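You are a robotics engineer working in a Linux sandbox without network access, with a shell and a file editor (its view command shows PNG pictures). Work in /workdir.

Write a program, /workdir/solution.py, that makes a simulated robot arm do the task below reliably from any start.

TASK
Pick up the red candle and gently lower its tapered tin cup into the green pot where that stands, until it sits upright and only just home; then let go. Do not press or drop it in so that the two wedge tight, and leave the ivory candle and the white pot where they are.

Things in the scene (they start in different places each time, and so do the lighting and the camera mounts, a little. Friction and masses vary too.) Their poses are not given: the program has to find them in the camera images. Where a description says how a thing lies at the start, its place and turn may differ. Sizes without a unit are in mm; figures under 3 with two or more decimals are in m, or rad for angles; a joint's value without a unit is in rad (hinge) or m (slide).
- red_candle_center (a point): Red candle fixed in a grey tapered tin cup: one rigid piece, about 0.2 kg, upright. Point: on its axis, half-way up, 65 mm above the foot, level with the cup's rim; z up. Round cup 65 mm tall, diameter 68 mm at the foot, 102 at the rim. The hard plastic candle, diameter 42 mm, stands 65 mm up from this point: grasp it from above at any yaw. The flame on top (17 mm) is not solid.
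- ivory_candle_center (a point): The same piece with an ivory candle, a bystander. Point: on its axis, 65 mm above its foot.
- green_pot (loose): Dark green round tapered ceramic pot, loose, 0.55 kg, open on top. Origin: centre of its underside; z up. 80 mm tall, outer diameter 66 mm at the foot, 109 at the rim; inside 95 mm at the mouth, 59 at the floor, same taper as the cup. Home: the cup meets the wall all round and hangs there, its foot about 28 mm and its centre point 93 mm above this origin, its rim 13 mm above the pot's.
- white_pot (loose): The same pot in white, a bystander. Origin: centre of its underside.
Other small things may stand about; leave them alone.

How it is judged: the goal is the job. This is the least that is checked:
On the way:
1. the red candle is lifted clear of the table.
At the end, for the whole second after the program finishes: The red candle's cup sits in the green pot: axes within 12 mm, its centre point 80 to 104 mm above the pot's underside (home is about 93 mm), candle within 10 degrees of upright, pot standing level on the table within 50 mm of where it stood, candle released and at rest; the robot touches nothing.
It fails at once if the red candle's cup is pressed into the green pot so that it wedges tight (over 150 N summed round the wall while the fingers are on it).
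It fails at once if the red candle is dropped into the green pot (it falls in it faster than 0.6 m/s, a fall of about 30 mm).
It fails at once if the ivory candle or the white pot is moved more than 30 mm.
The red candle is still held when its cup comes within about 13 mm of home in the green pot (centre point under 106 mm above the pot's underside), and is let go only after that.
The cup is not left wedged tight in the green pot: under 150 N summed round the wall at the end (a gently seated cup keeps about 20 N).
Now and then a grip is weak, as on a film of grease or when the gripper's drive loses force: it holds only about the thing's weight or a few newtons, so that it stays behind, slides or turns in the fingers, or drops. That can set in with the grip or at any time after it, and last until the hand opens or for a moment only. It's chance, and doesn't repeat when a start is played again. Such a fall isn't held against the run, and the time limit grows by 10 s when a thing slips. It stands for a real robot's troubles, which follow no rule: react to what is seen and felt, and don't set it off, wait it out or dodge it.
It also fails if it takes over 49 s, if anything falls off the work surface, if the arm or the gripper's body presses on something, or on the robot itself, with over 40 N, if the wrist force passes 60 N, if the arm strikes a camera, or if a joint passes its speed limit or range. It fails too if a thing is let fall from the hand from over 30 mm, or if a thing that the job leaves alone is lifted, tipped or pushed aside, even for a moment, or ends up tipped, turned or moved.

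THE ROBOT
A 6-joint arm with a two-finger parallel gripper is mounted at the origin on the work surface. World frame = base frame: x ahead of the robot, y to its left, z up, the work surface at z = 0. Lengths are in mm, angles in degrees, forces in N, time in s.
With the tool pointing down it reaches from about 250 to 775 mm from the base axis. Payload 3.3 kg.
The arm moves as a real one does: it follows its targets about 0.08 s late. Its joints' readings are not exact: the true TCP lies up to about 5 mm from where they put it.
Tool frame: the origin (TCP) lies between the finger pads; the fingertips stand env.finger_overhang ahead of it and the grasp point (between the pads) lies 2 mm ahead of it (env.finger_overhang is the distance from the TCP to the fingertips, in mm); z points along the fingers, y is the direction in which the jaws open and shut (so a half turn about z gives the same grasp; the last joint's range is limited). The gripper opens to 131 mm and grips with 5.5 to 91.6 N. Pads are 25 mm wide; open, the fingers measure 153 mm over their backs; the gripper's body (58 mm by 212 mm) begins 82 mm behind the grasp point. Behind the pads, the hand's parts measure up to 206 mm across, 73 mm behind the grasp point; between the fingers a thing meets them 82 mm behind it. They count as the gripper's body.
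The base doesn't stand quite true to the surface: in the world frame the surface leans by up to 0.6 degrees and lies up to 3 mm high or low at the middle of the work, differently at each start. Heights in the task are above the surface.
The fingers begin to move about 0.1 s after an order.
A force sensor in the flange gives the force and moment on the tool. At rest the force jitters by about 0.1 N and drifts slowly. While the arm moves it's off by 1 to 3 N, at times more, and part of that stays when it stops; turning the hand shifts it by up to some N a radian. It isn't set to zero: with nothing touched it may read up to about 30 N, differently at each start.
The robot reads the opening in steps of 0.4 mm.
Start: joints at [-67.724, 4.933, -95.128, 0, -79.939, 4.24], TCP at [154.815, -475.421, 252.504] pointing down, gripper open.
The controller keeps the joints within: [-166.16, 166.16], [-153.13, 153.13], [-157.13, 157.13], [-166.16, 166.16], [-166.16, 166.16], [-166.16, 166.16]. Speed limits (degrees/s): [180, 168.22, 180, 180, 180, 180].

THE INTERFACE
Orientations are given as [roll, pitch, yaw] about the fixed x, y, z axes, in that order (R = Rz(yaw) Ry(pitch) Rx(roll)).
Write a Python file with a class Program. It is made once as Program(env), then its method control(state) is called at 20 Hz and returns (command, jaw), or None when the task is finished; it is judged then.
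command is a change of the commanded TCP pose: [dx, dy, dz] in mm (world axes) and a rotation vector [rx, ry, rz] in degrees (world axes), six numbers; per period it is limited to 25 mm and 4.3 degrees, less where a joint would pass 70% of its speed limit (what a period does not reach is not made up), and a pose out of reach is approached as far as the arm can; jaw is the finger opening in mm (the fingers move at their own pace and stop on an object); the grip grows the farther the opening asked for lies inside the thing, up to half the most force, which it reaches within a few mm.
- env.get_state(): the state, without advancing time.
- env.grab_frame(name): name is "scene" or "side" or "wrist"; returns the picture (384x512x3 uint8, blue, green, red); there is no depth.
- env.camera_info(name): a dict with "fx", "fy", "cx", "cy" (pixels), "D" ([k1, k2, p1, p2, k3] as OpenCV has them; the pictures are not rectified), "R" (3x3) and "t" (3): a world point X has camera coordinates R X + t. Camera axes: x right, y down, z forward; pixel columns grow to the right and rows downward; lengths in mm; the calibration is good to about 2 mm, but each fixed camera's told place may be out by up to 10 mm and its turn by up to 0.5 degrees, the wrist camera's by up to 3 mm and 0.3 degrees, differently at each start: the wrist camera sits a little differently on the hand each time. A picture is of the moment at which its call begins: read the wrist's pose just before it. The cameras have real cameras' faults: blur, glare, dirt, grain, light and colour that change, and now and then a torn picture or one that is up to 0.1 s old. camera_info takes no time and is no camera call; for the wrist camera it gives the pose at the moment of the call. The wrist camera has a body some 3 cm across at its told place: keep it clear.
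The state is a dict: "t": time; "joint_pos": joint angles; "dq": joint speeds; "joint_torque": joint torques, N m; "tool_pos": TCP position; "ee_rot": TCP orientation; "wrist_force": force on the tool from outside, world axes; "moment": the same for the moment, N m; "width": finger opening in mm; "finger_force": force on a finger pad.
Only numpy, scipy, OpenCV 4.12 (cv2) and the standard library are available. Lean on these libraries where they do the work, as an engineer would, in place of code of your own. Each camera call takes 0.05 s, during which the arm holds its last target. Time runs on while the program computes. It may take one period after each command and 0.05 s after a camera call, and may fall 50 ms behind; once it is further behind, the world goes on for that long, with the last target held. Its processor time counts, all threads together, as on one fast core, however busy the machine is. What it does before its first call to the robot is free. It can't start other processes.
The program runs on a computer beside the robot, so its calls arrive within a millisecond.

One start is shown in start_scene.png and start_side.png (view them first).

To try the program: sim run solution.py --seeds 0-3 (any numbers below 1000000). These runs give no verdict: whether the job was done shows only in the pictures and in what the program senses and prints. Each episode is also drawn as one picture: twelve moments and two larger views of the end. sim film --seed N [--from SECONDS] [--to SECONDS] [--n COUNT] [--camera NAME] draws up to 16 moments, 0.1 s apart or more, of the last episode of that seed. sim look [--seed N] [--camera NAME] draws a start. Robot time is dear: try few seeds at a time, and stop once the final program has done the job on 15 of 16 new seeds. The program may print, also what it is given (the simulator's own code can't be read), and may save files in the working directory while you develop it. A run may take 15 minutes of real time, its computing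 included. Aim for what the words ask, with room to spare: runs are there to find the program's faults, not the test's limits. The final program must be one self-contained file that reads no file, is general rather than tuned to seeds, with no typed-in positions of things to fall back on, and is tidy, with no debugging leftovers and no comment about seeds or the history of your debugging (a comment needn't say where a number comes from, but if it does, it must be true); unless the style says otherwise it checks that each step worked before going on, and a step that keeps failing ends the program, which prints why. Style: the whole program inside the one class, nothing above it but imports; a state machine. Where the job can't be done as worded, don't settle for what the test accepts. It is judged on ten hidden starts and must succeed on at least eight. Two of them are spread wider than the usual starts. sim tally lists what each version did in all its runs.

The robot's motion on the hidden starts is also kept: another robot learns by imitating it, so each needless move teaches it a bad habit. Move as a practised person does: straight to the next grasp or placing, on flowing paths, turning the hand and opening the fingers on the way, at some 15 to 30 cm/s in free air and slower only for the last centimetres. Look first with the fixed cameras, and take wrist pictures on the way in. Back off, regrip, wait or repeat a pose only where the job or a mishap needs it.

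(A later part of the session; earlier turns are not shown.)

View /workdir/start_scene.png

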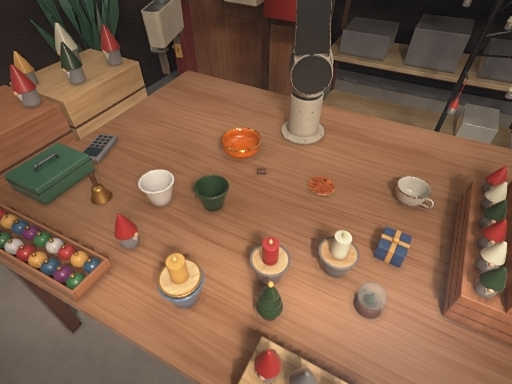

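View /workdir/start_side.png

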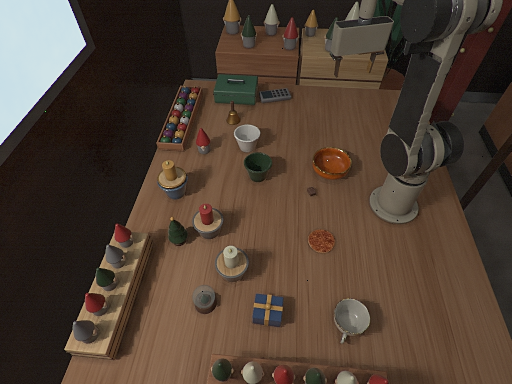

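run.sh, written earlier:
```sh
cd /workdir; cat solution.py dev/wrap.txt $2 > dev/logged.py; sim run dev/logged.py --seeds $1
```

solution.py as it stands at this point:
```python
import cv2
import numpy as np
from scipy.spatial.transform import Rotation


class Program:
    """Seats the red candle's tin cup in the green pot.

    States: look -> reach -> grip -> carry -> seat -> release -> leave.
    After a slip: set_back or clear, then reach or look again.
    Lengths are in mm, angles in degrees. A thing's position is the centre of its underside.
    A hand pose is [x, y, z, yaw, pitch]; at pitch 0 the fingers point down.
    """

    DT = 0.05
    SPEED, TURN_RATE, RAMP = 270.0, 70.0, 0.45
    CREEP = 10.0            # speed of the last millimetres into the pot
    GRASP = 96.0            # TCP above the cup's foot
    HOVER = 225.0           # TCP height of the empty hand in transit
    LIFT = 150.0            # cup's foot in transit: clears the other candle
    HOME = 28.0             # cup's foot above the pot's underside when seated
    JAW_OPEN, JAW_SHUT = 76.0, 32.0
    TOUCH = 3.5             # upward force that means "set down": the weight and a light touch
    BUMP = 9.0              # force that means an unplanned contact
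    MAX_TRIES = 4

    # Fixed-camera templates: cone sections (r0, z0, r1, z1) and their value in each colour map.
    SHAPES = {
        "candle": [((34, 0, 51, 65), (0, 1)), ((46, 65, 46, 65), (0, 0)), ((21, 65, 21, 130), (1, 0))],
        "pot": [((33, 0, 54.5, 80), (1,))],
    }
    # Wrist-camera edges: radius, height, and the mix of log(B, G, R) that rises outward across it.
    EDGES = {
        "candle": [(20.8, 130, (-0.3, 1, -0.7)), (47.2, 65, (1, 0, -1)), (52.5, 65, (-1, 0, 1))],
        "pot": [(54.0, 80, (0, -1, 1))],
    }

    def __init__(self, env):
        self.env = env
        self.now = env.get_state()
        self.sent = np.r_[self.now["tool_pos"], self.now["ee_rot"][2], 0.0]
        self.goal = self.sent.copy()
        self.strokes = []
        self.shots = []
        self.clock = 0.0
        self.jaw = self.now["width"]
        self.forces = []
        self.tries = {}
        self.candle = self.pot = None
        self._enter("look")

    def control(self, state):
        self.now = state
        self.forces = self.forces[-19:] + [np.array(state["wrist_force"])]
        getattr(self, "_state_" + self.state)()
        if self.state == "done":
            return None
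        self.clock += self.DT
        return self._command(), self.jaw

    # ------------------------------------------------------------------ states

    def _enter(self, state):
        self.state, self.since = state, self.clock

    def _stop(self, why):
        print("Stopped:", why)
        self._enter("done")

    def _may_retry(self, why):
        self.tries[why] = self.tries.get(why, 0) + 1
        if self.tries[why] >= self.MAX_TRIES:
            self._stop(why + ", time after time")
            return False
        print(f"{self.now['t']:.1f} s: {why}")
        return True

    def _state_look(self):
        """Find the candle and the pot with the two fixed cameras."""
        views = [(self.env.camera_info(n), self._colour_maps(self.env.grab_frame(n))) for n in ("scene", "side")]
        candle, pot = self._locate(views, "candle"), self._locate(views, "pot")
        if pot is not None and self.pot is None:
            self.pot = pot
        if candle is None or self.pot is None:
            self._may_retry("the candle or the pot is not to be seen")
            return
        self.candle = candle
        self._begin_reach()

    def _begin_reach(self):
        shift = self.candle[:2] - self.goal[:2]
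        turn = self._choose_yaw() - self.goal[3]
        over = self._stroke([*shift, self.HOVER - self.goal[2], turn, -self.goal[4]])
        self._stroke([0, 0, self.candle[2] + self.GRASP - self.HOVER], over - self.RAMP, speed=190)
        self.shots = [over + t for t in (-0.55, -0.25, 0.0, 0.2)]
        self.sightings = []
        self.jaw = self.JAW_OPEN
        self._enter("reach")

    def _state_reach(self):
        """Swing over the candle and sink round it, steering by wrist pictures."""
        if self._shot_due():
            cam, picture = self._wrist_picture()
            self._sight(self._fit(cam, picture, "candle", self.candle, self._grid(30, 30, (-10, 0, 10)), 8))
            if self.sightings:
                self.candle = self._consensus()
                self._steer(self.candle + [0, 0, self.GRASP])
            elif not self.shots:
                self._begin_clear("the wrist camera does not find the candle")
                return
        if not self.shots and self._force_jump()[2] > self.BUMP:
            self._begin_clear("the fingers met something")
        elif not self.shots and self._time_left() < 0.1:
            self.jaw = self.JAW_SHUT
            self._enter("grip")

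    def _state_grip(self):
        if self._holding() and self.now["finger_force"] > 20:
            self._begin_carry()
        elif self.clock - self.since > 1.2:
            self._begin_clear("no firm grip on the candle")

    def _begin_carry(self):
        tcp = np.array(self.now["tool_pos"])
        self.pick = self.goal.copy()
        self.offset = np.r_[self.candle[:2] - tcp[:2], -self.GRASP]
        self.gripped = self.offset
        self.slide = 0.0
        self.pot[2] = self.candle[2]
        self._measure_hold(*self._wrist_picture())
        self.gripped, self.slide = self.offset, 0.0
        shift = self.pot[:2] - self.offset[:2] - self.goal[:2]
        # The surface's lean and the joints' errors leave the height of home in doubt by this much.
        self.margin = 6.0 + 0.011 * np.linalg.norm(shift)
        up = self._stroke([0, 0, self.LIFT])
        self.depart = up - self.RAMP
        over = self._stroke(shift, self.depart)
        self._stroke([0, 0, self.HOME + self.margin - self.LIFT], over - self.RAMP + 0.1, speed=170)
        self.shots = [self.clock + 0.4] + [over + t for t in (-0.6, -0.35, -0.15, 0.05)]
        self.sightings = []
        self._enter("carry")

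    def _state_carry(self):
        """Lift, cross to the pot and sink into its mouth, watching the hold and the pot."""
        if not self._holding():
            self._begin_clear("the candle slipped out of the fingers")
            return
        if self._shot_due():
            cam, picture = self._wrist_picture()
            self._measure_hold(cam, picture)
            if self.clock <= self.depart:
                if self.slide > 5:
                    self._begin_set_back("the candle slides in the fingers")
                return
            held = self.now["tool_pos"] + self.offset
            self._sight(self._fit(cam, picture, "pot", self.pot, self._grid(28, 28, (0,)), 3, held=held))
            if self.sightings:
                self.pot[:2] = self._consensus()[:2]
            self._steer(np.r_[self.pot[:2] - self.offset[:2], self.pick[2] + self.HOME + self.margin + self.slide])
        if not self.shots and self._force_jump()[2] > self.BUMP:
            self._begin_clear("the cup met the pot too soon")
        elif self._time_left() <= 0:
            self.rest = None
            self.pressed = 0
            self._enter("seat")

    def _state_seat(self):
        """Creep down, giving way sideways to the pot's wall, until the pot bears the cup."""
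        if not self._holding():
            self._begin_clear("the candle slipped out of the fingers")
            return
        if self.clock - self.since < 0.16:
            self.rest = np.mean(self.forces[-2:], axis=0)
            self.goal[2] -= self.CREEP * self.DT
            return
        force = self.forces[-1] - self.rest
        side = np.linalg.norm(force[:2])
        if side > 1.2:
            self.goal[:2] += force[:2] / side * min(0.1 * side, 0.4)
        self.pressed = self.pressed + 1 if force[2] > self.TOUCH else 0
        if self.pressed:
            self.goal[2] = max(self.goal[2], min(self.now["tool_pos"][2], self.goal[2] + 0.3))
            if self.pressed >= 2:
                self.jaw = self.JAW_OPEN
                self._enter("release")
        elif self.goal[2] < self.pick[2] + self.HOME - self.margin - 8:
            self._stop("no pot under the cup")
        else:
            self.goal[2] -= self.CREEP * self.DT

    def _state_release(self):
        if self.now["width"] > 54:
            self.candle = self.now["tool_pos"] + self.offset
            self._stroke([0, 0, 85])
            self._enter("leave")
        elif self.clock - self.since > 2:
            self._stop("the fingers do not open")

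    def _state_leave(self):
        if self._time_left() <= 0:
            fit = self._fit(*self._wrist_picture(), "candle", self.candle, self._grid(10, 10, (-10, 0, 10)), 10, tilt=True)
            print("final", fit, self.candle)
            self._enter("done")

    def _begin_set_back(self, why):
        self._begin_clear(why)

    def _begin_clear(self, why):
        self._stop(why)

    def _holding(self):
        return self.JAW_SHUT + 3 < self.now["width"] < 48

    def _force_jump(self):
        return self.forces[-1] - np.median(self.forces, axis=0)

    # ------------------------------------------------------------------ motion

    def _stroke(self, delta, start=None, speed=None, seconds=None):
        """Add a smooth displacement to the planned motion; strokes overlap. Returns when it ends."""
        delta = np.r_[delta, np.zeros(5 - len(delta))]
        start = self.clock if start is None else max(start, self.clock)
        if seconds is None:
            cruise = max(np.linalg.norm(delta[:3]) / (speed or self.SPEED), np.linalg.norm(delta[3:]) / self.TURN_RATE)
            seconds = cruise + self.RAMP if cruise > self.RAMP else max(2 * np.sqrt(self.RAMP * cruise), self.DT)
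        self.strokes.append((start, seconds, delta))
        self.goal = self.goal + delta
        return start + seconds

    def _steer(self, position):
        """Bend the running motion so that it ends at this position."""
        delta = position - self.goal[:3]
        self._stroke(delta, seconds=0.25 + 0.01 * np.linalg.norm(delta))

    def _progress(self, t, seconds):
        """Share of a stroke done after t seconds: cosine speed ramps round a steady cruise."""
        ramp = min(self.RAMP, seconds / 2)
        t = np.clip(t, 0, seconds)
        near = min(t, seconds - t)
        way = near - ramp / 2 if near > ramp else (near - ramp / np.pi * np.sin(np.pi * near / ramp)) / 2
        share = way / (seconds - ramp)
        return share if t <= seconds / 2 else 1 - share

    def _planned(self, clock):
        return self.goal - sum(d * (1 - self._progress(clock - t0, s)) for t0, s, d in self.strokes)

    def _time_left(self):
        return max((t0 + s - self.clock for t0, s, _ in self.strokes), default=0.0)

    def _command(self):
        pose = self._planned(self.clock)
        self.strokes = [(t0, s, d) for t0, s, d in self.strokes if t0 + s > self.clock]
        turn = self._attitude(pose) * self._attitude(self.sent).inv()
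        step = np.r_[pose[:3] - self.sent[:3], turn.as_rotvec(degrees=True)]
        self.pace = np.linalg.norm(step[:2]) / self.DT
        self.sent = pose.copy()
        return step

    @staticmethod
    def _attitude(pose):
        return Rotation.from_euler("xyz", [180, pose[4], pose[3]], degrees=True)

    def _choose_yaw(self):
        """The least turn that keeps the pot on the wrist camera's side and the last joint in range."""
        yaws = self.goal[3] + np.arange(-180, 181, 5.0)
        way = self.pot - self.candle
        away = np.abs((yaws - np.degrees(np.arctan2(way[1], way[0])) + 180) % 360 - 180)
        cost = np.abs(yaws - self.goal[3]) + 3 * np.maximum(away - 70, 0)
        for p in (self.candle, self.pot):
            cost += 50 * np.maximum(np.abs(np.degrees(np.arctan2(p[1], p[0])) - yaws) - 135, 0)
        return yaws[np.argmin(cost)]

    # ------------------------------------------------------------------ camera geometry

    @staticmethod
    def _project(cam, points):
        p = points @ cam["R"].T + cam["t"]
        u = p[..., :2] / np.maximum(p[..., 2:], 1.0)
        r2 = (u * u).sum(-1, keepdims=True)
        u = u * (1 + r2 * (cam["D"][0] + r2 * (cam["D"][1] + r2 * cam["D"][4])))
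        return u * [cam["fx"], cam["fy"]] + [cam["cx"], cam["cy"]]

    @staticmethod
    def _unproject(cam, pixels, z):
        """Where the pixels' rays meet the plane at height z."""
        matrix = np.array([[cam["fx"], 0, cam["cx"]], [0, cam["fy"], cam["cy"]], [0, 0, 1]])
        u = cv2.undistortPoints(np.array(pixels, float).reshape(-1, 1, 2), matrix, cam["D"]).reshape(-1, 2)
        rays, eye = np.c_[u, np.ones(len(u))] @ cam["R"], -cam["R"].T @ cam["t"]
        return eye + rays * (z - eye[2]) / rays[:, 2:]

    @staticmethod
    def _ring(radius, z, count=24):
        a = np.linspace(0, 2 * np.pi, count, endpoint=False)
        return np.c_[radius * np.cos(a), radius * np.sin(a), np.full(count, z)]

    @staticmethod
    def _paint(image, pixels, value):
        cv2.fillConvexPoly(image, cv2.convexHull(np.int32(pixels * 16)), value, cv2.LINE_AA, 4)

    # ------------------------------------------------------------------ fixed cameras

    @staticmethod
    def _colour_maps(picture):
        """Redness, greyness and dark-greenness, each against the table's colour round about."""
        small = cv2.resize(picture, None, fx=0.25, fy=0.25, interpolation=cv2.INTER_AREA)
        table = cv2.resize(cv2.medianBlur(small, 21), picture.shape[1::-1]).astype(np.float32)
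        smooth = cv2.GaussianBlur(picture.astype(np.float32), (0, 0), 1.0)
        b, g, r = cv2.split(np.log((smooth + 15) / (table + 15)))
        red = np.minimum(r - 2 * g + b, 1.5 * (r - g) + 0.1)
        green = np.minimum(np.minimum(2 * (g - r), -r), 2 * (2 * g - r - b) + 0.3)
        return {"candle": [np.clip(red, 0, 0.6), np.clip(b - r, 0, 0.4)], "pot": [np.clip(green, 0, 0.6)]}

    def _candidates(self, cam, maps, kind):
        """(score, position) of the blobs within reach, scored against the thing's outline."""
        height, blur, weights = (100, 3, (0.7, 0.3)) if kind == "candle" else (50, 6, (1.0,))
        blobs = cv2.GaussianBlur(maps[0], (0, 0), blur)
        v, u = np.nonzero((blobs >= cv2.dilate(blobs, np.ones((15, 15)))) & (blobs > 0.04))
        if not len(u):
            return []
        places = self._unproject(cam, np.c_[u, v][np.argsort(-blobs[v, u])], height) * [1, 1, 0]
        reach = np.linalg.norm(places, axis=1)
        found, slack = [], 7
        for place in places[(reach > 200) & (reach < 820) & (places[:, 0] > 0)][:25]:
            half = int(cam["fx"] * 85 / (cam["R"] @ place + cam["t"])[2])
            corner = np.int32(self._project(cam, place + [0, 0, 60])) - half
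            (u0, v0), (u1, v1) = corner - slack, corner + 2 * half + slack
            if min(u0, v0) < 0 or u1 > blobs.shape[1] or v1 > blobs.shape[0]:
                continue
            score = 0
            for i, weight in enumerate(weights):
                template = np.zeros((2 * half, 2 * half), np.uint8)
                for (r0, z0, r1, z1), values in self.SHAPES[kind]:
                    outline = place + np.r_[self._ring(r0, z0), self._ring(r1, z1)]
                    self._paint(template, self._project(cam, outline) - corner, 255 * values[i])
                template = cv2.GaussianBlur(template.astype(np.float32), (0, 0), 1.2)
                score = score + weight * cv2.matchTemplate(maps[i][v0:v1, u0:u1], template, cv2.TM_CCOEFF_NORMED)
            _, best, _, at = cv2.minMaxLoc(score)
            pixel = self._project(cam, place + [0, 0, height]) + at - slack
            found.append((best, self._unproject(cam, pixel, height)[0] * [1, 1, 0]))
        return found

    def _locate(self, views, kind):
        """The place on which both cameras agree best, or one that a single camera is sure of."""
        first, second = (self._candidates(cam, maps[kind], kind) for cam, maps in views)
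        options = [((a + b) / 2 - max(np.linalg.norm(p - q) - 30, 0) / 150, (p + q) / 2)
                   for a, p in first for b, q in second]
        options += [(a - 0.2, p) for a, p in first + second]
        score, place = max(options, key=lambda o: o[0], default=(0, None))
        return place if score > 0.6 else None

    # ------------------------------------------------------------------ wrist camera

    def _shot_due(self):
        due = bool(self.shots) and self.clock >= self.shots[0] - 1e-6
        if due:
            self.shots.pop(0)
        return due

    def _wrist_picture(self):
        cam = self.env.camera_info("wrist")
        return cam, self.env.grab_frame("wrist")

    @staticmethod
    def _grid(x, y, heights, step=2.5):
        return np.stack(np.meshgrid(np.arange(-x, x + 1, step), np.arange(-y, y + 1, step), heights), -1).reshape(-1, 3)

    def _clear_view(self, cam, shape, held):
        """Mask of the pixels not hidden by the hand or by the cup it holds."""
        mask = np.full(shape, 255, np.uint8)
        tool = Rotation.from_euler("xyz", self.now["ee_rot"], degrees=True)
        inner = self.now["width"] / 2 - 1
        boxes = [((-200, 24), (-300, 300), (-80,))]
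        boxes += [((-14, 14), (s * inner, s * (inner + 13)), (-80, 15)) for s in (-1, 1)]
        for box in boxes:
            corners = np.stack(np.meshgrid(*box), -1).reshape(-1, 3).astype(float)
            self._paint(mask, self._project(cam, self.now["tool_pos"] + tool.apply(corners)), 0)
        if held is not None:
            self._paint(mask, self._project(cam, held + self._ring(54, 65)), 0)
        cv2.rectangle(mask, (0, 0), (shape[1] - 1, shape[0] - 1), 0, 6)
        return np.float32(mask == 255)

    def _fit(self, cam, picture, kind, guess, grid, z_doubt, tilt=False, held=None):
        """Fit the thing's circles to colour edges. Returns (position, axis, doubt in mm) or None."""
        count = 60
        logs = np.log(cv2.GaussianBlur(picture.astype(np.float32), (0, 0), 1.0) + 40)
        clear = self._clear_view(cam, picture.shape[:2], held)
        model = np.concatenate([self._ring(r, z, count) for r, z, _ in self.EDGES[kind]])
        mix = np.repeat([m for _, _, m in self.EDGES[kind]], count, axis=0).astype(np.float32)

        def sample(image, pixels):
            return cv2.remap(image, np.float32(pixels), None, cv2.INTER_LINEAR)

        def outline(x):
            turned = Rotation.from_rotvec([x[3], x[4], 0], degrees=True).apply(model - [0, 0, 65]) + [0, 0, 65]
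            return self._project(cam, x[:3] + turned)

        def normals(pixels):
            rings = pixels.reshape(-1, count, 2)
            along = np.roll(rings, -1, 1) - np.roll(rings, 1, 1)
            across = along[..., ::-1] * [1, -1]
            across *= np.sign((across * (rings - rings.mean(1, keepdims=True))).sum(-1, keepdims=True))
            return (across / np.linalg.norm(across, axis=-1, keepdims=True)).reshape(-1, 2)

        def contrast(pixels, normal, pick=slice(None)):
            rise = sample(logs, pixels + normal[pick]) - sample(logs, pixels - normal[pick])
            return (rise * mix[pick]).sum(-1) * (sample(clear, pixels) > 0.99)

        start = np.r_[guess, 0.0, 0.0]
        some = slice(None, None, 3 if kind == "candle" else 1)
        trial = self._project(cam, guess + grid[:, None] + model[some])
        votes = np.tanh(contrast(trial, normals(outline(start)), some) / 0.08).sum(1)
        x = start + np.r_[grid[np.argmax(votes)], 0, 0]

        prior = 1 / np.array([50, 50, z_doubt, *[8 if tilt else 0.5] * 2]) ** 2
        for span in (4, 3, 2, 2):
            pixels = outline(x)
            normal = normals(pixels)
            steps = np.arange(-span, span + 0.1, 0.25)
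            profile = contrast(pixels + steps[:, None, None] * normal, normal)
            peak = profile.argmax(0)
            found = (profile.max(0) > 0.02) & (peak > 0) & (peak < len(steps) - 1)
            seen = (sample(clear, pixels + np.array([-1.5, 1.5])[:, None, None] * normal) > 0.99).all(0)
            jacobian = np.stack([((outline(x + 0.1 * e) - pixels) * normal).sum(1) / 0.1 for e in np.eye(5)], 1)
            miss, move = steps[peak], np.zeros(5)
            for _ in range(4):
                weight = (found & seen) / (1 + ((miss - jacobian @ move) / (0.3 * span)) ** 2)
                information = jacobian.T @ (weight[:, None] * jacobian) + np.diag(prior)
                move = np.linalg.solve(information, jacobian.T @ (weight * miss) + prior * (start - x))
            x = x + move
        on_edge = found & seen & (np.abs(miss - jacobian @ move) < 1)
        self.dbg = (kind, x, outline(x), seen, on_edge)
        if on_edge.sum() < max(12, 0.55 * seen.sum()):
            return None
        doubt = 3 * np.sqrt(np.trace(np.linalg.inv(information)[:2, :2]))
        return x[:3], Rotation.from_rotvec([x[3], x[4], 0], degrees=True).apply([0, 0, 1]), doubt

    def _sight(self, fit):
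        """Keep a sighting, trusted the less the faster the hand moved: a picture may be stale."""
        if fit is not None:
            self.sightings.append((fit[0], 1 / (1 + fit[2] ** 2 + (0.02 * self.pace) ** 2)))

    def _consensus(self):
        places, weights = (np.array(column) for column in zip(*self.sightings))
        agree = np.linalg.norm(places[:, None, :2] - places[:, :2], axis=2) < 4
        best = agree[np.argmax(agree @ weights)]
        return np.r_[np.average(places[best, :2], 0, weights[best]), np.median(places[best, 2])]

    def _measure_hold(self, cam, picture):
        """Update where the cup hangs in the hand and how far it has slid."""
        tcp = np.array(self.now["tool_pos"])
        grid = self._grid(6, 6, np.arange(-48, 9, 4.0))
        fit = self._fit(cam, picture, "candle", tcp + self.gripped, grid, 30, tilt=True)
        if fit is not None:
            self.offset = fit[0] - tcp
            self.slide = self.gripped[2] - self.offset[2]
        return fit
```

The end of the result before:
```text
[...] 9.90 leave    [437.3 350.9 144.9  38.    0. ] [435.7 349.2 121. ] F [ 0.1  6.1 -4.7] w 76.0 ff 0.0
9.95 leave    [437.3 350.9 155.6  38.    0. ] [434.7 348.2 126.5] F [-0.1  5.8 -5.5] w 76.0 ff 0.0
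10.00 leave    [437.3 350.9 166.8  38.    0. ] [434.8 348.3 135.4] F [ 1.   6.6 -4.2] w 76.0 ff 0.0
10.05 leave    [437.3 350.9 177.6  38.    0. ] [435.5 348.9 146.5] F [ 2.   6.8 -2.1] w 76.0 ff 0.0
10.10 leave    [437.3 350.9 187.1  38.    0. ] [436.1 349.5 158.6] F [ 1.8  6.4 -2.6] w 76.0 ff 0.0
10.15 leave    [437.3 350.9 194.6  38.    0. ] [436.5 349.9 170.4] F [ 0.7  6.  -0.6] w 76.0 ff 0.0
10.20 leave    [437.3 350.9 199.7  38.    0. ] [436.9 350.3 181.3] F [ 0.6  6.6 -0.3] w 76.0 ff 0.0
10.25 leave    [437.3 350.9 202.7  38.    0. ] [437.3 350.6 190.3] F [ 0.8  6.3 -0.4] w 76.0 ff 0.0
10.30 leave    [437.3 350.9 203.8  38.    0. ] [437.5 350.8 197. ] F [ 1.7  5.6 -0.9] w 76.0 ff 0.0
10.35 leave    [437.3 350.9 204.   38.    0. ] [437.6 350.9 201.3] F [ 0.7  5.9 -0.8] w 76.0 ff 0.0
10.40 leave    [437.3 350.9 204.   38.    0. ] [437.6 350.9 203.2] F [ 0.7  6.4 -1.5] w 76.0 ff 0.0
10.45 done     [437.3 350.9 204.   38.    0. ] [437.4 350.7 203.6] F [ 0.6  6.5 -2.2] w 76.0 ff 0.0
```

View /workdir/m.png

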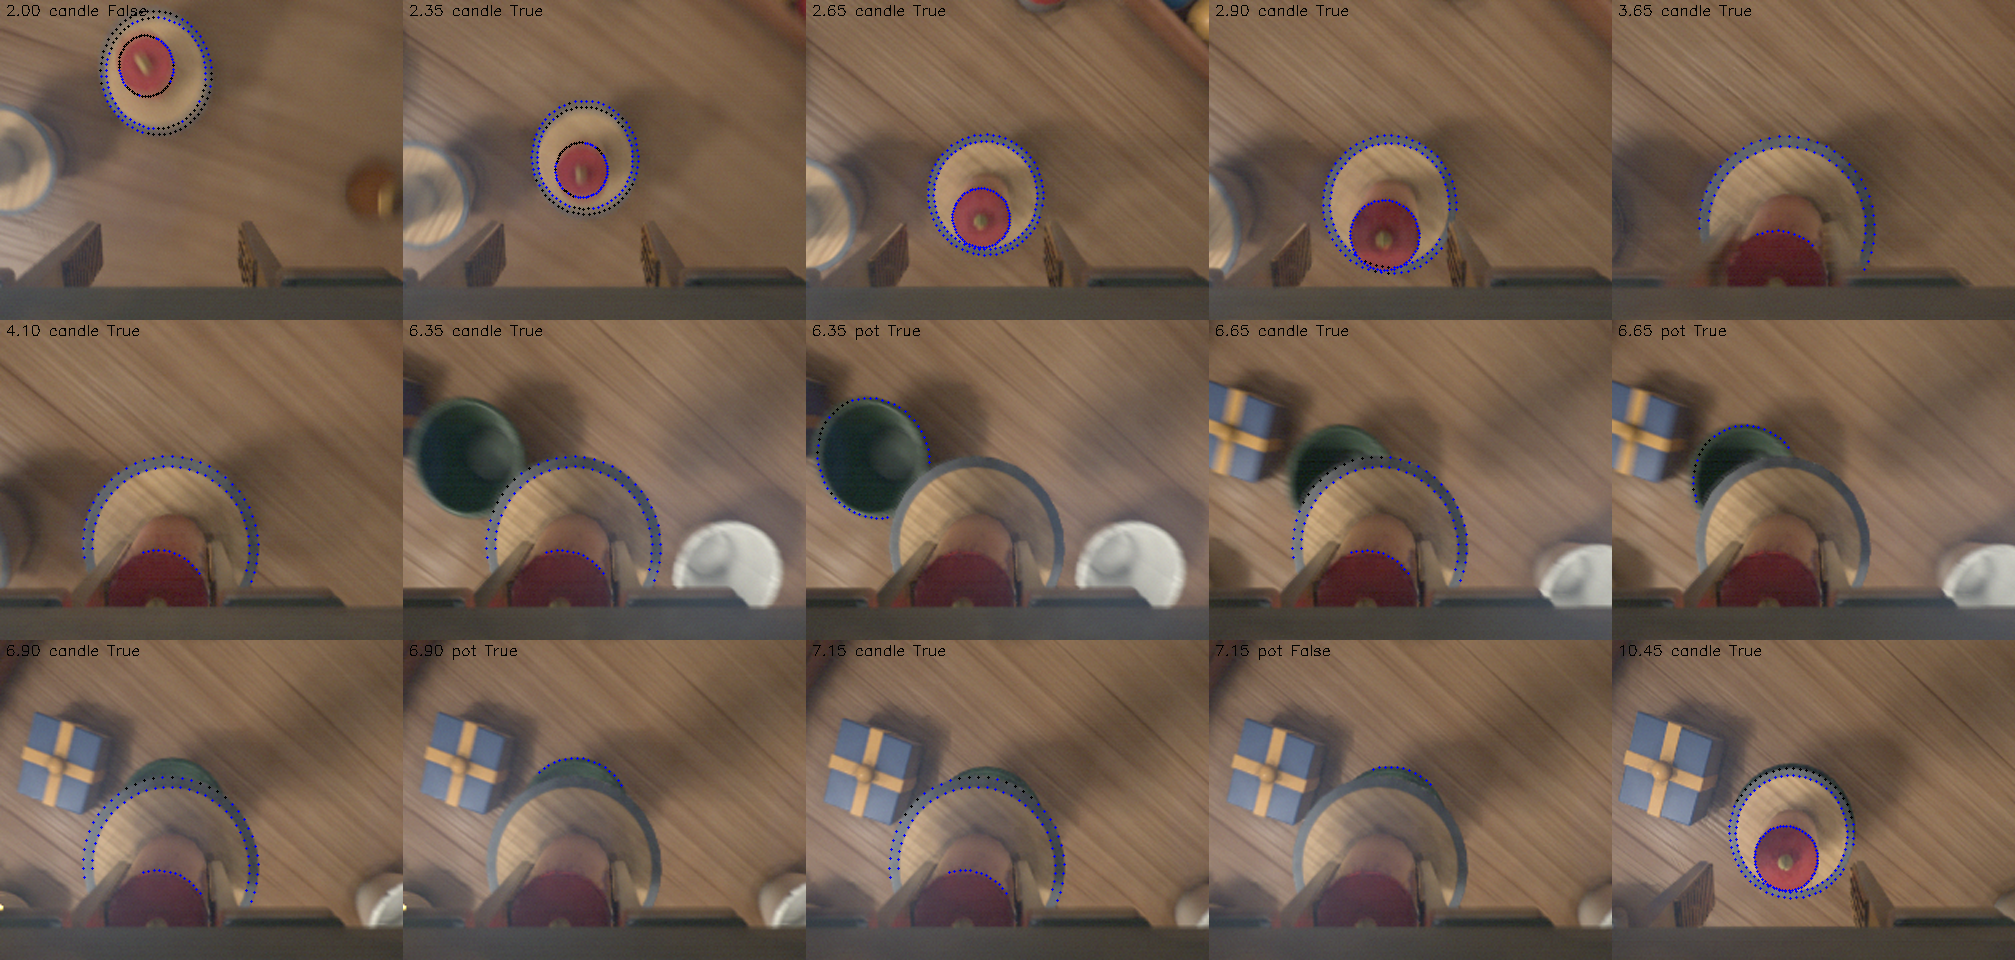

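```bash
cd /workdir; cat > solution.py <<'E'
import cv2
import numpy as np
from scipy.spatial.transform import Rotation


class Program:
    """Seats the red candle's tin cup in the green pot.

    States: look -> reach -> grip -> carry -> seat -> release -> leave -> done.
    After a mishap: (set_back ->) clear -> reach or look.
    Lengths are in mm, angles in degrees. A thing's position is the centre of its underside.
    A hand pose is [x, y, z, yaw, pitch]; at pitch 0 the fingers point down.
    """

    DT = 0.05
    SPEED, TURN_RATE, RAMP = 270.0, 60.0, 0.45
    CREEP = 11.0            # speed of the last millimetres into the pot
    GRASP = 98.0            # TCP above the cup's foot
    HOVER = 225.0           # TCP height of the empty hand in transit
    LIFT = 158.0            # cup's foot in transit: clears the other candle
    HOME = 28.0             # cup's foot above the pot's underside when seated
    JAW_OPEN, JAW_SHUT = 76.0, 32.0
    FIRM = 20.0             # finger force of a sound grip
    TOUCH = 3.5             # upward force that means "set down": the weight and a light touch
    BUMP = 9.0              # upward force that means an unplanned contact
    MAX_TRIES = 4

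    # Fixed-camera templates: cone sections (r0, z0, r1, z1) and their value in each colour map.
    SHAPES = {
        "candle": [((34, 0, 51, 65), (0, 1)), ((46, 65, 46, 65), (0, 0)), ((21, 65, 21, 130), (1, 0))],
        "pot": [((33, 0, 54.5, 80), (1,))],
    }
    # Wrist-camera edges: visible radius, height, and the mix of log(B, G, R) that rises outward.
    EDGES = {
        "candle": [(20.8, 130, (-0.3, 1, -0.7)), (47.2, 65, (1, 0, -1)), (52.5, 65, (-1, 0, 1))],
        "pot": [(54.0, 80, (0, -1, 1))],
    }

    def __init__(self, env):
        self.env = env
        self.now = env.get_state()
        self.sent = np.r_[self.now["tool_pos"], self.now["ee_rot"][2], 0.0]   # pose commanded so far
        self.goal = self.sent.copy()    # pose at which the planned strokes end
        self.strokes = []               # (start, duration, displacement)
        self.shots = []                 # times of the planned wrist pictures
        self.clock = 0.0                # time along the planned motion
        self.pace = 0.0
        self.shot_taken = False
        self.jaw = self.now["width"]
        self.forces = []
        self.tries = {}
        self.candle = self.pot = None
        self.table = 0.0                # height of the surface
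        self.rough = None               # the fixed cameras' place for the candle
        self.bias = None                # wrist camera's place for it, less the fixed cameras'
        self.ruled_out = []             # places where the wrist camera found no candle
        self._enter("look")

    def control(self, state):
        self.now = state
        self.forces = self.forces[-19:] + [np.array(state["wrist_force"])]
        self.shot_taken = False
        getattr(self, "_state_" + self.state)()
        if self.state == "done":
            return None
        # The arm's target stands still during a picture: half a period more on each side evens that out.
        shot_next = bool(self.shots) and self.shots[0] <= self.clock + self.DT
        self.clock += self.DT * (1.5 if self.shot_taken or shot_next else 1.0)
        return self._command(), self.jaw

    # ------------------------------------------------------------------ states

    def _enter(self, state):
        self.state, self.since = state, self.clock

    def _stop(self, why):
        print("Stopped:", why)
        self._enter("done")

    def _may_retry(self, why):
        self.tries[why] = self.tries.get(why, 0) + 1
        if self.tries[why] >= self.MAX_TRIES:
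            self._stop(why + ", time after time")
            return False
        print(f"{self.now['t']:.1f} s: {why}")
        return True

    def _state_look(self):
        """Find the candle and the pot with the two fixed cameras."""
        if self._time_left() > 0:
            return
        views = [(self.env.camera_info(n), self._colour_maps(self.env.grab_frame(n))) for n in ("scene", "side")]
        candle, pot = self._locate(views, "candle", self.ruled_out), self._locate(views, "pot")
        bias = np.zeros(3) if self.bias is None else self.bias
        if pot is not None and (self.pot is None or np.linalg.norm((pot - self.pot)[:2]) < 80):
            self.pot = pot + bias + [0, 0, self.table]
        if candle is None or self.pot is None:
            if self._may_retry("no upright red candle and green pot to be seen"):
                self._stroke([0, 0, 0], seconds=0.3)
            return
        self.rough = candle
        self.candle = candle + bias + [0, 0, self.table]
        if self._in_pot():
            self.candle = self.pot + [0, 0, self.HOME]
        self._begin_reach()

    def _begin_reach(self, sighted=False):
        self.sightings = [(self.candle, 0.3)] if sighted else []
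        self.expected_z = self.candle[2]
        self.jaw = self.JAW_OPEN
        shift = self.candle[:2] - self.goal[:2]
        if sighted and np.linalg.norm(shift) < 8:
            self._stroke([*shift, self.candle[2] + self.GRASP - self.goal[2], 0, -self.goal[4]], speed=190)
        else:
            start = self.clock
            if self.goal[2] < self.HOVER - 30:
                start = self._stroke([0, 0, self.HOVER - self.goal[2]]) - 0.3
            turn = 0 if self._in_pot() else self._choose_yaw() - self.goal[3]
            over = self._stroke([*shift, self.HOVER - self.goal[2], turn, -self.goal[4]], start)
            over = max(over, start + 0.55)
            self._stroke([0, 0, self.candle[2] + self.GRASP - self.HOVER], over - 0.55, speed=190)
            self.shots = [over + t for t in (-0.55, -0.3, -0.1, 0.1)]
        self._enter("reach")

    def _state_reach(self):
        """Swing over the candle and sink round it, steering by wrist pictures."""
        if self._shot_due():
            self._sight(self._fit(*self._wrist_picture(), "candle", self.candle, self._grid(30, (-6, 6)), 8))
            if self.sightings:
                self.candle = self._consensus()
                self.candle[2] = np.clip(self.candle[2], self.expected_z - 8, self.expected_z + 10)
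                self._steer(np.r_[self.candle + [0, 0, self.GRASP], self.goal[3:]])
            elif len(self.shots) <= 1:
                self.ruled_out.append(self.rough)
                self._begin_clear("the wrist camera does not find the candle", sharply=True)
                return
        if not self.shots and self._force_jump() > self.BUMP:
            self._begin_clear("the fingers met something", sharply=True, rise=30)
        elif not self.shots and self._time_left() < 0.15:
            self.jaw = self.JAW_SHUT
            self._enter("grip")

    def _state_grip(self):
        if self._holding() and self.now["finger_force"] > self.FIRM:
            self._begin_lift()
        elif self.clock - self.since > 0.9:
            self._begin_clear("no firm grip on the candle")

    def _begin_lift(self):
        in_pot = self._in_pot()
        self.ruled_out = []
        if self.bias is None:
            self.bias = (self.candle - self.rough) * [1, 1, 0]
            self.pot = self.pot + self.bias
        if in_pot:
            self.pot[:2] = self.candle[:2]
        else:
            self.table = self.pot[2] = self.candle[2]
        self.pick_z = self.goal[2]
        self.home_z = self.pick_z + (0 if in_pot else self.HOME)    # TCP height with the cup at home
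        self.hang = np.array([0, 0, self.GRASP])                    # cup's foot in the tool frame
        self.lean = 0.0                                             # candle's turn about the jaws' axis
        self.first_hang = None
        self.slide = 0.0
        # The surface's lean and the joints' errors leave the height of home in doubt by this much.
        self.margin = 5.0 + 0.009 * np.linalg.norm((self.pot - self.candle)[:2])
        self._begin_carry(self.pick_z + (22 if in_pot else self.LIFT))
        self.shots = [self.clock + 0.05, self.clock + 0.35] + [t for t in self.shots if t > self.clock + 0.5]
        self.depart = self.clock + 0.5

    def _begin_carry(self, height):
        end = self._seat_pose()
        up = self._stroke([0, 0, height - self.goal[2]])
        over = self._stroke((end - self.goal) * [1, 1, 0, 1, 1], up - self.RAMP)
        sink = max(over - 0.4, up)
        down = self._stroke([0, 0, end[2] - height], sink, speed=170)
        watch = np.arange(up - 0.1, over - 1.0, 0.55)
        aim = [sink + t for t in (-0.3, -0.05, 0.15, 0.35, 0.6)]
        self.shots = [t for t in [*watch, *aim] if t < down - 0.2]
        self.sightings = [(self.pot.copy(), 0.03)]
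        self.depart = self.clock
        self._enter("carry")

    def _seat_pose(self):
        """The hand pose that holds the cup upright on the pot's axis, just short of home."""
        pose = np.r_[0, 0, self.home_z + self.slide + self.margin, self.goal[3], -self.lean]
        pose[:2] = (self.pot - self._attitude(pose).apply(self.hang))[:2]
        return pose

    def _state_carry(self):
        """Lift, cross to the pot and sink into its mouth, watching the hold and the pot."""
        if not self._holding():
            self._begin_clear("the candle slipped out of the fingers")
            return
        if self._shot_due():
            cam, picture = self._wrist_picture()
            self._measure_hold(cam, picture)
            if self.clock > self.depart:
                foot = self._held_foot()
                if np.linalg.norm((foot - self.pot)[:2]) < 220 and foot[2] > self.pot[2] + 100:
                    self._sight(self._fit(cam, picture, "pot", self.pot, self._grid(25, (0,)), 3, held=foot))
                    self.pot[:2] = self._consensus()[:2]
                self._steer(self._seat_pose())
        if self.clock <= self.depart:
            if self.slide > 5 or self.now["finger_force"] < self.FIRM / 2:
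                if self._may_retry("the grip is too weak to lift the candle"):
                    self._halt(sharply=True)
                    self._enter("set_back")
        elif self._held_foot()[2] < self.pot[2] + 100 and self.pace < 30 and self._force_jump() > self.BUMP:
            if self._may_retry("the cup met the pot too soon"):
                self._halt(sharply=True)
                self._begin_carry(self.home_z + self.slide + self.LIFT - self.HOME)
        elif self._time_left() <= 0.15:
            self.pressed = 0
            self._enter("seat")

    def _state_seat(self):
        """Creep down, giving way sideways to the pot's wall, until the pot bears the cup."""
        if not self._holding():
            self._begin_clear("the candle slipped out of the fingers")
            return
        if self.clock - self.since < 0.33:
            early = self._force_jump() > self.BUMP / 2
            self.rest = np.median(self.forces if early else self.forces[-3:], axis=0)
            if not early:
                self.goal[2] -= self.CREEP * self.DT
                return
            self.since = self.clock - 0.35
        force = self.forces[-1] - self.rest
        side = np.linalg.norm(force[:2])
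        if side > 1.0:
            self.goal[:2] += force[:2] / side * min(0.1 * side, 0.4)
        self.pressed = self.pressed + 1 if force[2] > self.TOUCH else 0
        if self.pressed:
            self.strokes = []
            self.goal[2] = max(self.sent[2], self.now["tool_pos"][2] - 0.3)
            if self.pressed >= 2 and (side < 0.5 * force[2] or self.pressed > 20):
                self._begin_release()
        elif self.goal[2] > self.home_z + self.slide - self.margin - 2 and self.clock - self.since < 6:
            self.goal[2] -= self.CREEP * self.DT
        else:
            # A weak grip passes on no force; then the cup is seen to have stopped at home.
            self._measure_hold(*self._wrist_picture())
            if abs(self.now["tool_pos"][2] - self.slide - self.home_z) < self.margin:
                self._begin_release()
            elif self._may_retry("the cup finds no seat"):
                self._begin_carry(self.home_z + self.slide + self.LIFT - self.HOME)

    def _begin_release(self):
        self.candle = self._held_foot()
        self.jaw = self.JAW_OPEN
        self._enter("release")

    def _state_release(self):
        if self.now["width"] > 45:
            self._stroke([0, 0, 80 - self.slide])
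            self._enter("leave")
        elif self.clock - self.since > 2:
            self._stop("the fingers do not open")

    def _state_leave(self):
        """Rise off the candle and see that it stayed upright in the pot."""
        if self._time_left() > 0:
            return
        fit = self._find_near(self.candle, 10, (-8, 0, 8))
        if fit is None:
            self._may_retry("the seated candle is not to be seen")
            return
        self.candle, axis = fit[:2]
        tilt = np.degrees(np.arccos(axis[2]))
        height = self.candle[2] - self.table
        if tilt < 7 and self._in_pot() and height < self.HOME + self.margin + 8:
            print(f"Seated: foot {height:.0f} mm above the surface, {tilt:.1f} degrees from upright.")
            self._enter("done")
        elif self._may_retry("the candle does not sit right"):
            self._begin_reach(sighted=True)

    def _state_set_back(self):
        """Lower the slipping candle to where it stood, so as to take a fresh grip."""
        if self._holding():
            self._measure_hold(*self._wrist_picture())
            gap = self.now["tool_pos"][2] - self.slide - self.pick_z
            if gap > 2.5 and (gap > 12 or self._force_jump() < self.BUMP / 2):
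                self.goal[2] -= np.clip(0.4 * (self.goal[2] - self.slide - self.pick_z), 0.8, 10)
                return
        self._begin_clear()

    def _begin_clear(self, why=None, sharply=False, rise=0):
        if why is None or self._may_retry(why):
            self._halt(sharply)
            self._stroke([0, 0, rise], seconds=0.45)
            self.jaw = self.JAW_OPEN
            self._enter("clear")

    def _state_clear(self):
        """With the hand open and still, see where the candle has come to rest."""
        if self._time_left() > 0:
            return
        below = np.r_[self.goal[:2], self.table]
        by_pot = np.linalg.norm((below - self.pot)[:2]) < 90
        fit = self._find_near(below, 50, (0, self.HOME) if by_pot else (0,))
        if fit is not None:
            self.candle = fit[0]
            self._begin_reach(sighted=True)
        else:
            self._stroke([0, 0, max(self.HOVER + 40 - self.goal[2], 0)])
            self._enter("look")

    def _in_pot(self):
        return np.linalg.norm((self.candle - self.pot)[:2]) < 55

    def _holding(self):
        return 37 < self.now["width"] < 48

    def _force_jump(self):
        return self.forces[-1][2] - np.median(self.forces, axis=0)[2]

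    def _tool(self):
        return Rotation.from_euler("xyz", self.now["ee_rot"], degrees=True)

    def _held_foot(self):
        return self.now["tool_pos"] + self._tool().apply(self.hang)

    # ------------------------------------------------------------------ motion

    def _stroke(self, delta, start=None, speed=SPEED, seconds=None):
        """Add a smooth displacement to the planned motion; strokes overlap. Returns when it ends."""
        delta = np.r_[delta, np.zeros(5 - len(delta))]
        start = self.clock if start is None else max(start, self.clock)
        if seconds is None:
            cruise = max(np.linalg.norm(delta[:3]) / speed, np.linalg.norm(delta[3:]) / self.TURN_RATE)
            seconds = cruise + self.RAMP if cruise > self.RAMP else max(2 * np.sqrt(self.RAMP * cruise), self.DT)
        self.strokes.append((start, seconds, delta))
        self.goal = self.goal + delta
        return start + seconds

    def _steer(self, pose):
        """Bend the running motion so that it ends at this pose."""
        delta = pose - self.goal
        self._stroke(delta, seconds=0.25 + 0.01 * np.linalg.norm(delta))

    def _halt(self, sharply):
        """Drop the plan: stop at the last target or, sharply, where the hand is now."""
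        self.strokes, self.shots = [], []
        self.goal = self.sent.copy()
        if sharply:
            self.goal[2] = self.now["tool_pos"][2]

    def _progress(self, t, seconds):
        """Share of a stroke done after t seconds: cosine speed ramps round a steady cruise."""
        ramp = min(self.RAMP, seconds / 2)
        t = np.clip(t, 0, seconds)
        near = min(t, seconds - t)
        way = near - ramp / 2 if near > ramp else (near - ramp / np.pi * np.sin(np.pi * near / ramp)) / 2
        share = way / (seconds - ramp)
        return share if t <= seconds / 2 else 1 - share

    def _time_left(self):
        return max((t0 + s - self.clock for t0, s, _ in self.strokes), default=0.0)

    def _command(self):
        self.strokes = [(t0, s, d) for t0, s, d in self.strokes if t0 + s > self.clock]
        pose = self.goal - sum(d * (1 - self._progress(self.clock - t0, s)) for t0, s, d in self.strokes)
        step = pose - self.sent
        step /= max(1, np.linalg.norm(step[:3]) / 24, np.linalg.norm(step[3:]) / 4.2)
        turn = self._attitude(self.sent + step) * self._attitude(self.sent).inv()
        self.sent = self.sent + step
        self.pace = np.linalg.norm(step[:2]) / self.DT
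        return np.r_[step[:3], turn.as_rotvec(degrees=True)]

    @staticmethod
    def _attitude(pose):
        return Rotation.from_euler("xyz", [180, pose[4], pose[3]], degrees=True)

    def _choose_yaw(self):
        """The least turn that keeps the pot on the wrist camera's side and the last joint in range."""
        yaws = self.goal[3] + np.arange(-180, 181, 5.0)
        way = self.pot - self.candle
        away = np.abs((yaws - np.degrees(np.arctan2(way[1], way[0])) + 180) % 360 - 180)
        cost = np.abs(yaws - self.goal[3]) + 3 * np.maximum(away - 70, 0)
        for p in (self.candle, self.pot):
            cost += 50 * np.maximum(np.abs(np.degrees(np.arctan2(p[1], p[0])) - yaws) - 135, 0)
        return yaws[np.argmin(cost)]

    # ------------------------------------------------------------------ camera geometry

    @staticmethod
    def _project(cam, points):
        p = points @ cam["R"].T + cam["t"]
        u = p[..., :2] / np.maximum(p[..., 2:], 1.0)
        r2 = (u * u).sum(-1, keepdims=True)
        u = u * (1 + r2 * (cam["D"][0] + r2 * (cam["D"][1] + r2 * cam["D"][4])))
        return u * [cam["fx"], cam["fy"]] + [cam["cx"], cam["cy"]]

    @staticmethod
    def _unproject(cam, pixels, z):
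        """Where the pixels' rays meet the plane at height z."""
        matrix = np.array([[cam["fx"], 0, cam["cx"]], [0, cam["fy"], cam["cy"]], [0, 0, 1]])
        u = cv2.undistortPoints(np.array(pixels, float).reshape(-1, 1, 2), matrix, cam["D"]).reshape(-1, 2)
        rays, eye = np.c_[u, np.ones(len(u))] @ cam["R"], -cam["R"].T @ cam["t"]
        return eye + rays * (z - eye[2]) / rays[:, 2:]

    @staticmethod
    def _ring(radius, z, count=24):
        a = np.linspace(0, 2 * np.pi, count, endpoint=False)
        return np.c_[radius * np.cos(a), radius * np.sin(a), np.full(count, z)]

    @staticmethod
    def _paint(image, pixels, value):
        cv2.fillConvexPoly(image, cv2.convexHull(np.int32(pixels * 16)), value, cv2.LINE_AA, 4)

    # ------------------------------------------------------------------ fixed cameras

    @staticmethod
    def _colour_maps(picture):
        """Redness, greyness and dark-greenness, each against the table's colour round about."""
        small = cv2.resize(picture, None, fx=0.25, fy=0.25, interpolation=cv2.INTER_AREA)
        table = cv2.resize(cv2.medianBlur(small, 21), picture.shape[1::-1]).astype(np.float32)
        smooth = cv2.GaussianBlur(picture.astype(np.float32), (0, 0), 1.0)
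        b, g, r = cv2.split(np.log((smooth + 15) / (table + 15)))
        red = np.minimum(r - 2 * g + b, 1.5 * (r - g) + 0.1)
        green = np.minimum(np.minimum(2 * (g - r), -r), 2 * (2 * g - r - b) + 0.3)
        return {"candle": [np.clip(red, 0, 0.6), np.clip(b - r, 0, 0.4)], "pot": [np.clip(green, 0, 0.6)]}

    def _candidates(self, cam, maps, kind):
        """(score, position) of the blobs within reach, scored against the thing's outline."""
        height, blur, weights = (100, 3, (0.7, 0.3)) if kind == "candle" else (50, 6, (1.0,))
        blobs = cv2.GaussianBlur(maps[0], (0, 0), blur)
        v, u = np.nonzero((blobs >= cv2.dilate(blobs, np.ones((15, 15)))) & (blobs > 0.04))
        if not len(u):
            return []
        places = self._unproject(cam, np.c_[u, v][np.argsort(-blobs[v, u])], height) * [1, 1, 0]
        reach = np.linalg.norm(places, axis=1)
        found, slack = [], 7
        for place in places[(reach > 200) & (reach < 820) & (places[:, 0] > 0)][:25]:
            half = int(cam["fx"] * 85 / (cam["R"] @ place + cam["t"])[2])
            corner = np.int32(self._project(cam, place + [0, 0, 60])) - half
            (u0, v0), (u1, v1) = corner - slack, corner + 2 * half + slack
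            if min(u0, v0) < 0 or u1 > blobs.shape[1] or v1 > blobs.shape[0]:
                continue
            score = 0
            for i, weight in enumerate(weights):
                template = np.zeros((2 * half, 2 * half), np.uint8)
                for (r0, z0, r1, z1), values in self.SHAPES[kind]:
                    outline = place + np.r_[self._ring(r0, z0), self._ring(r1, z1)]
                    self._paint(template, self._project(cam, outline) - corner, 255 * values[i])
                template = cv2.GaussianBlur(template.astype(np.float32), (0, 0), 1.2)
                score = score + weight * cv2.matchTemplate(maps[i][v0:v1, u0:u1], template, cv2.TM_CCOEFF_NORMED)
            _, best, _, at = cv2.minMaxLoc(score)
            pixel = self._project(cam, place + [0, 0, height]) + at - slack
            found.append((best, self._unproject(cam, pixel, height)[0] * [1, 1, 0]))
        return found

    def _locate(self, views, kind, doubted=()):
        """The place on which both cameras agree best, or one that a single camera is sure of."""
        first, second = (self._candidates(cam, maps[kind], kind) for cam, maps in views)
        options = [((a + b) / 2 - max(np.linalg.norm(p - q) - 35, 0) / 150, (p + q) / 2)
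                   for a, p in first for b, q in second]
        options += [(a - 0.2, p) for a, p in first + second]
        options = [(a - 0.15 * sum(np.linalg.norm(p - q) < 40 for q in doubted), p) for a, p in options if a > 0.6]
        return max(options, key=lambda o: o[0], default=(0, None))[1]

    # ------------------------------------------------------------------ wrist camera

    def _shot_due(self):
        due = bool(self.shots) and self.clock >= self.shots[0]
        if due:
            self.shots.pop(0)
        return due

    def _wrist_picture(self):
        """The camera's pose and the smoothed logarithm of its picture."""
        self.shot_taken = True
        cam = self.env.camera_info("wrist")
        picture = self.env.grab_frame("wrist")
        return cam, cv2.log(cv2.GaussianBlur(picture.astype(np.float32), (0, 0), 1.0) + 40)

    @staticmethod
    def _grid(reach, heights, step=2.5):
        across = np.arange(-reach, reach + 1, step)
        return np.stack(np.meshgrid(across, across, heights), -1).reshape(-1, 3)

    def _clear_view(self, cam, shape, held):
        """Mask of the pixels not hidden by the hand or by the cup it holds."""
        mask = np.full(shape, 255, np.uint8)
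        inner = self.now["width"] / 2 - 1
        boxes = [((-200, 24), (-300, 300), (-80,))]
        boxes += [((-14, 14), (s * inner, s * (inner + 13)), (-80, 15)) for s in (-1, 1)]
        for box in boxes:
            corners = np.stack(np.meshgrid(*box), -1).reshape(-1, 3).astype(float)
            self._paint(mask, self._project(cam, self.now["tool_pos"] + self._tool().apply(corners)), 0)
        if held is not None:
            self._paint(mask, self._project(cam, held + self._ring(54, 65)), 0)
        cv2.rectangle(mask, (0, 0), (shape[1] - 1, shape[0] - 1), 0, 6)
        return np.float32(mask == 255)

    def _fit(self, cam, picture, kind, guess, grid, z_doubt, tilt=None, held=None):
        """Fit the thing's circles to colour edges, from the best of the grid's shifts of the guess.

        tilt, if given, is a first guess at its turn about x and y; else it is taken to stand upright.
        Returns (position, axis, doubt in mm, share of the outline found), or None.
        """
        count = 60
        clear = self._clear_view(cam, picture.shape[:2], held)
        model = np.concatenate([self._ring(r, z, count) for r, z, _ in self.EDGES[kind]])
        mix = np.repeat([m for _, _, m in self.EDGES[kind]], count, axis=0).astype(np.float32)

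        def sample(image, pixels):
            return cv2.remap(image, np.float32(pixels), None, cv2.INTER_LINEAR)

        def turn(x):
            return Rotation.from_rotvec([x[3], x[4], 0], degrees=True)

        def circles(x):
            return x[:3] + turn(x).apply(model - [0, 0, 65]) + [0, 0, 65]

        def normals(pixels):
            rings = pixels.reshape(-1, count, 2)
            across = (np.roll(rings, -1, 1) - np.roll(rings, 1, 1))[..., ::-1] * [1, -1]
            across *= np.sign((across * (rings - rings.mean(1, keepdims=True))).sum(-1, keepdims=True))
            return (across / np.maximum(np.linalg.norm(across, axis=-1, keepdims=True), 1e-9)).reshape(-1, 2)

        def contrast(pixels, normal, pick=slice(None)):
            rise = sample(picture, pixels + normal[pick]) - sample(picture, pixels - normal[pick])
            return (rise * mix[pick]).sum(-1) * (sample(clear, pixels) > 0.99)

        start = np.r_[guess, np.zeros(2) if tilt is None else tilt]
        some = slice(None, None, len(self.EDGES[kind]))
        trials = self._project(cam, grid[:, None] + circles(start)[some])
        votes = np.tanh(contrast(trials, normals(self._project(cam, circles(start))), some) / 0.08).sum(1)
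        x = start + np.r_[grid[np.argmax(votes)], 0, 0]

        prior = 1 / np.array([50, 50, z_doubt, *[0.5 if tilt is None else 8] * 2]) ** 2
        for span in (4, 3, 2, 2):
            pixels = self._project(cam, circles(x))
            normal = normals(pixels)
            steps = np.arange(-span, span + 0.1, 0.25)
            profile = contrast(pixels + steps[:, None, None] * normal, normal)
            peak = profile.argmax(0)
            seen = (sample(clear, pixels + np.array([-1.5, 1.5])[:, None, None] * normal) > 0.99).all(0)
            found = seen & (profile.max(0) > 0.02) & (peak > 0) & (peak < len(steps) - 1)
            nudged = self._project(cam, np.array([circles(x + 0.1 * e) for e in np.eye(5)]))
            jacobian = ((nudged - pixels) * normal).sum(-1).T / 0.1
            miss, move = steps[peak], np.zeros(5)
            for _ in range(4):
                weight = found / (1 + ((miss - jacobian @ move) / (0.3 * span)) ** 2)
                information = jacobian.T @ (weight[:, None] * jacobian) + np.diag(prior)
                move = np.linalg.solve(information, jacobian.T @ (weight * miss) + prior * (start - x))
            x = x + move
        on_edge = found & (np.abs(miss - jacobian @ move) < 1.3)
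        self.dbg = (kind, x, self._project(cam, circles(x)), seen, on_edge)
        if on_edge.sum() < max(12, 0.5 * seen.sum()) or on_edge[:count].sum() < 0.4 * seen[:count].sum():
            return None
        doubt = 3 * np.sqrt(np.trace(np.linalg.inv(information)[:2, :2]))
        return x[:3], turn(x).apply([0, 0, 1]), doubt, on_edge.sum() / seen.sum()

    def _best_fit(self, cam, picture, guess, grid, tilts):
        """Fit the candle from one tilt after another, until one fits well."""
        fits = []
        for tilt in tilts:
            fit = self._fit(cam, picture, "candle", guess, grid, 30, tilt=np.array(tilt, float))
            if fit is not None:
                fits.append(fit)
                if fit[3] > 0.65:
                    break
        return max(fits, key=lambda f: f[3], default=None)

    def _find_near(self, place, reach, heights):
        tilts = [(0, 0), (9, 0), (-9, 0), (0, 9), (0, -9)]
        return self._best_fit(*self._wrist_picture(), place, self._grid(reach, heights), tilts)

    def _measure_hold(self, cam, picture):
        """Update where the cup hangs in the hand, how far it has slid and how it has turned."""
        tool = self._tool()
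        shifts = np.stack(np.meshgrid(np.arange(-12, 13, 2.0), (-2, 0, 2), np.arange(-8, 49, 4.0)), -1)
        tilts = [tool.apply([0, -(self.lean + a), 0])[:2] for a in (0, 7, -7)]
        guess = self.now["tool_pos"] + tool.apply([0, 0, self.GRASP])
        fit = self._best_fit(cam, picture, guess, tool.apply(shifts.reshape(-1, 3)), tilts)
        if fit is None:
            return
        axis = tool.inv().apply(fit[1])
        lean = np.degrees(np.arctan2(axis[0], -axis[2]))
        self.lean = lean if abs(lean) > 3.5 else 0.0
        centre = tool.inv().apply(fit[0] + [0, 0, 65] - self.now["tool_pos"])
        self.hang = centre + 65 * np.array([-np.sin(np.radians(self.lean)), 0, np.cos(np.radians(self.lean))])
        if self.first_hang is None:
            self.first_hang = self.hang[2] if self.now["tool_pos"][2] < self.pick_z + 3 else self.GRASP
        slide = self.hang[2] - self.first_hang
        self.slide = slide if abs(slide) > 2.5 else 0.0

    def _sight(self, fit):
        """Keep a sighting, trusted the less the faster the hand moved: a picture may be stale."""
        if fit is not None:
            self.sightings.append((fit[0], 1 / (1 + fit[2] ** 2 + (0.02 * self.pace) ** 2)))

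    def _consensus(self):
        """Mean of the weightiest group of sightings that agree."""
        places, weights = (np.array(column) for column in zip(*self.sightings))
        agree = np.linalg.norm(places[:, None, :2] - places[:, :2], axis=2) < 4
        best = agree[np.argmax(agree @ weights)]
        return np.r_[np.average(places[best, :2], 0, weights[best]), np.median(places[best, 2])]
E
sed -i 's/pic=pic,/pic=np.uint8(np.clip(np.exp(pic)-40,0,255)),/' dev/wrap.txt
python3 - <<'E'
# sign check for lean / pitch conventions
import numpy as np,sys
sys.path.insert(0,'/workdir');from solution import Program as P
from scipy.spatial.transform import Rotation as R
T=P._attitude([0,0,0,40,0]);ax=R.from_rotvec(T.apply([0,-7,0]),degrees=True).apply([0,0,1]);a=T.inv().apply(ax)
lean=np.degrees(np.arctan2(a[0],-a[2]));print(lean,P._attitude([0,0,0,40,-lean]).apply(a),-a,[-np.sin(np.radians(lean)),0,np.cos(np.radians(lean))])
E
bash dev/run.sh 2-5
```

```text
7.000000000000001 [ 1.46349385e-17 -2.35362192e-17  1.00000000e+00] [-1.21869343e-01 -1.42128274e-16  9.92546152e-01] [np.float64(-0.12186934340514749), 0, np.float64(0.992546151641322)]
seed 2: ran (9.2 s)
  peaks (forces smoothed over 0.04 s; joint_speed as a share of its limit): {'wrist_N': 6.7, 'joint_speed': 0.2}
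  printed:
    /workdir/data/r002.pkl
    [0.00 look] [0.00 reach] [3.25 grip] [3.55 carry] [6.00 seat] [6.95 release] [7.10 leave] Seated: foot 25 mm above the surface, 0.3 degrees from upright.
    [7.85 done] 
seed 3: ran (8.4 s)
  peaks (forces smoothed over 0.04 s; joint_speed as a share of its limit): {'wrist_N': 6.36, 'joint_speed': 0.22}
  printed:
    /workdir/data/r003.pkl
    [0.00 look] [0.00 reach] [2.60 grip] [2.90 carry] [5.30 seat] [6.15 release] [6.30 leave] Seated: foot 27 mm above the surface, 0.6 degrees from upright.
    [7.05 done] 
seed 4: ran (8.45 s)
  peaks (forces smoothed over 0.04 s; joint_speed as a share of its limit): {'wrist_N': 8.38, 'joint_speed': 0.2}
  printed:
    /workdir/data/r004.pkl
    [0.00 look] [0.00 reach] [2.85 grip] [3.15 carry] [5.35 seat] [6.20 release] [6.35 leave] Seated: foot 27 mm above the surface, 0.4 degrees from upright.
    [7.10 done] 
seed 5: ran (9.8 s)
  peaks (forces smoothed over 0.04 s; joint_speed as a share of its limit): {'wrist_N': 9.93, 'joint_speed': 0.31}
  printed:
    /workdir/data/r001.pkl
    [0.00 look] [0.00 reach] [4.00 grip] [4.30 carry] [6.70 seat] [7.55 release] [7.70 leave] Seated: foot 28 mm above the surface, 0.7 degrees from upright.
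    [8.45 done] 
seed 2 drawn, picture: /workdir/pics/film_7_2.png
seed 3 drawn, picture: /workdir/pics/film_7_3.png
seed 4 drawn, picture: /workdir/pics/film_7_4.png
seed 5 drawn, picture: /workdir/pics/film_7_5.png
4 run
```

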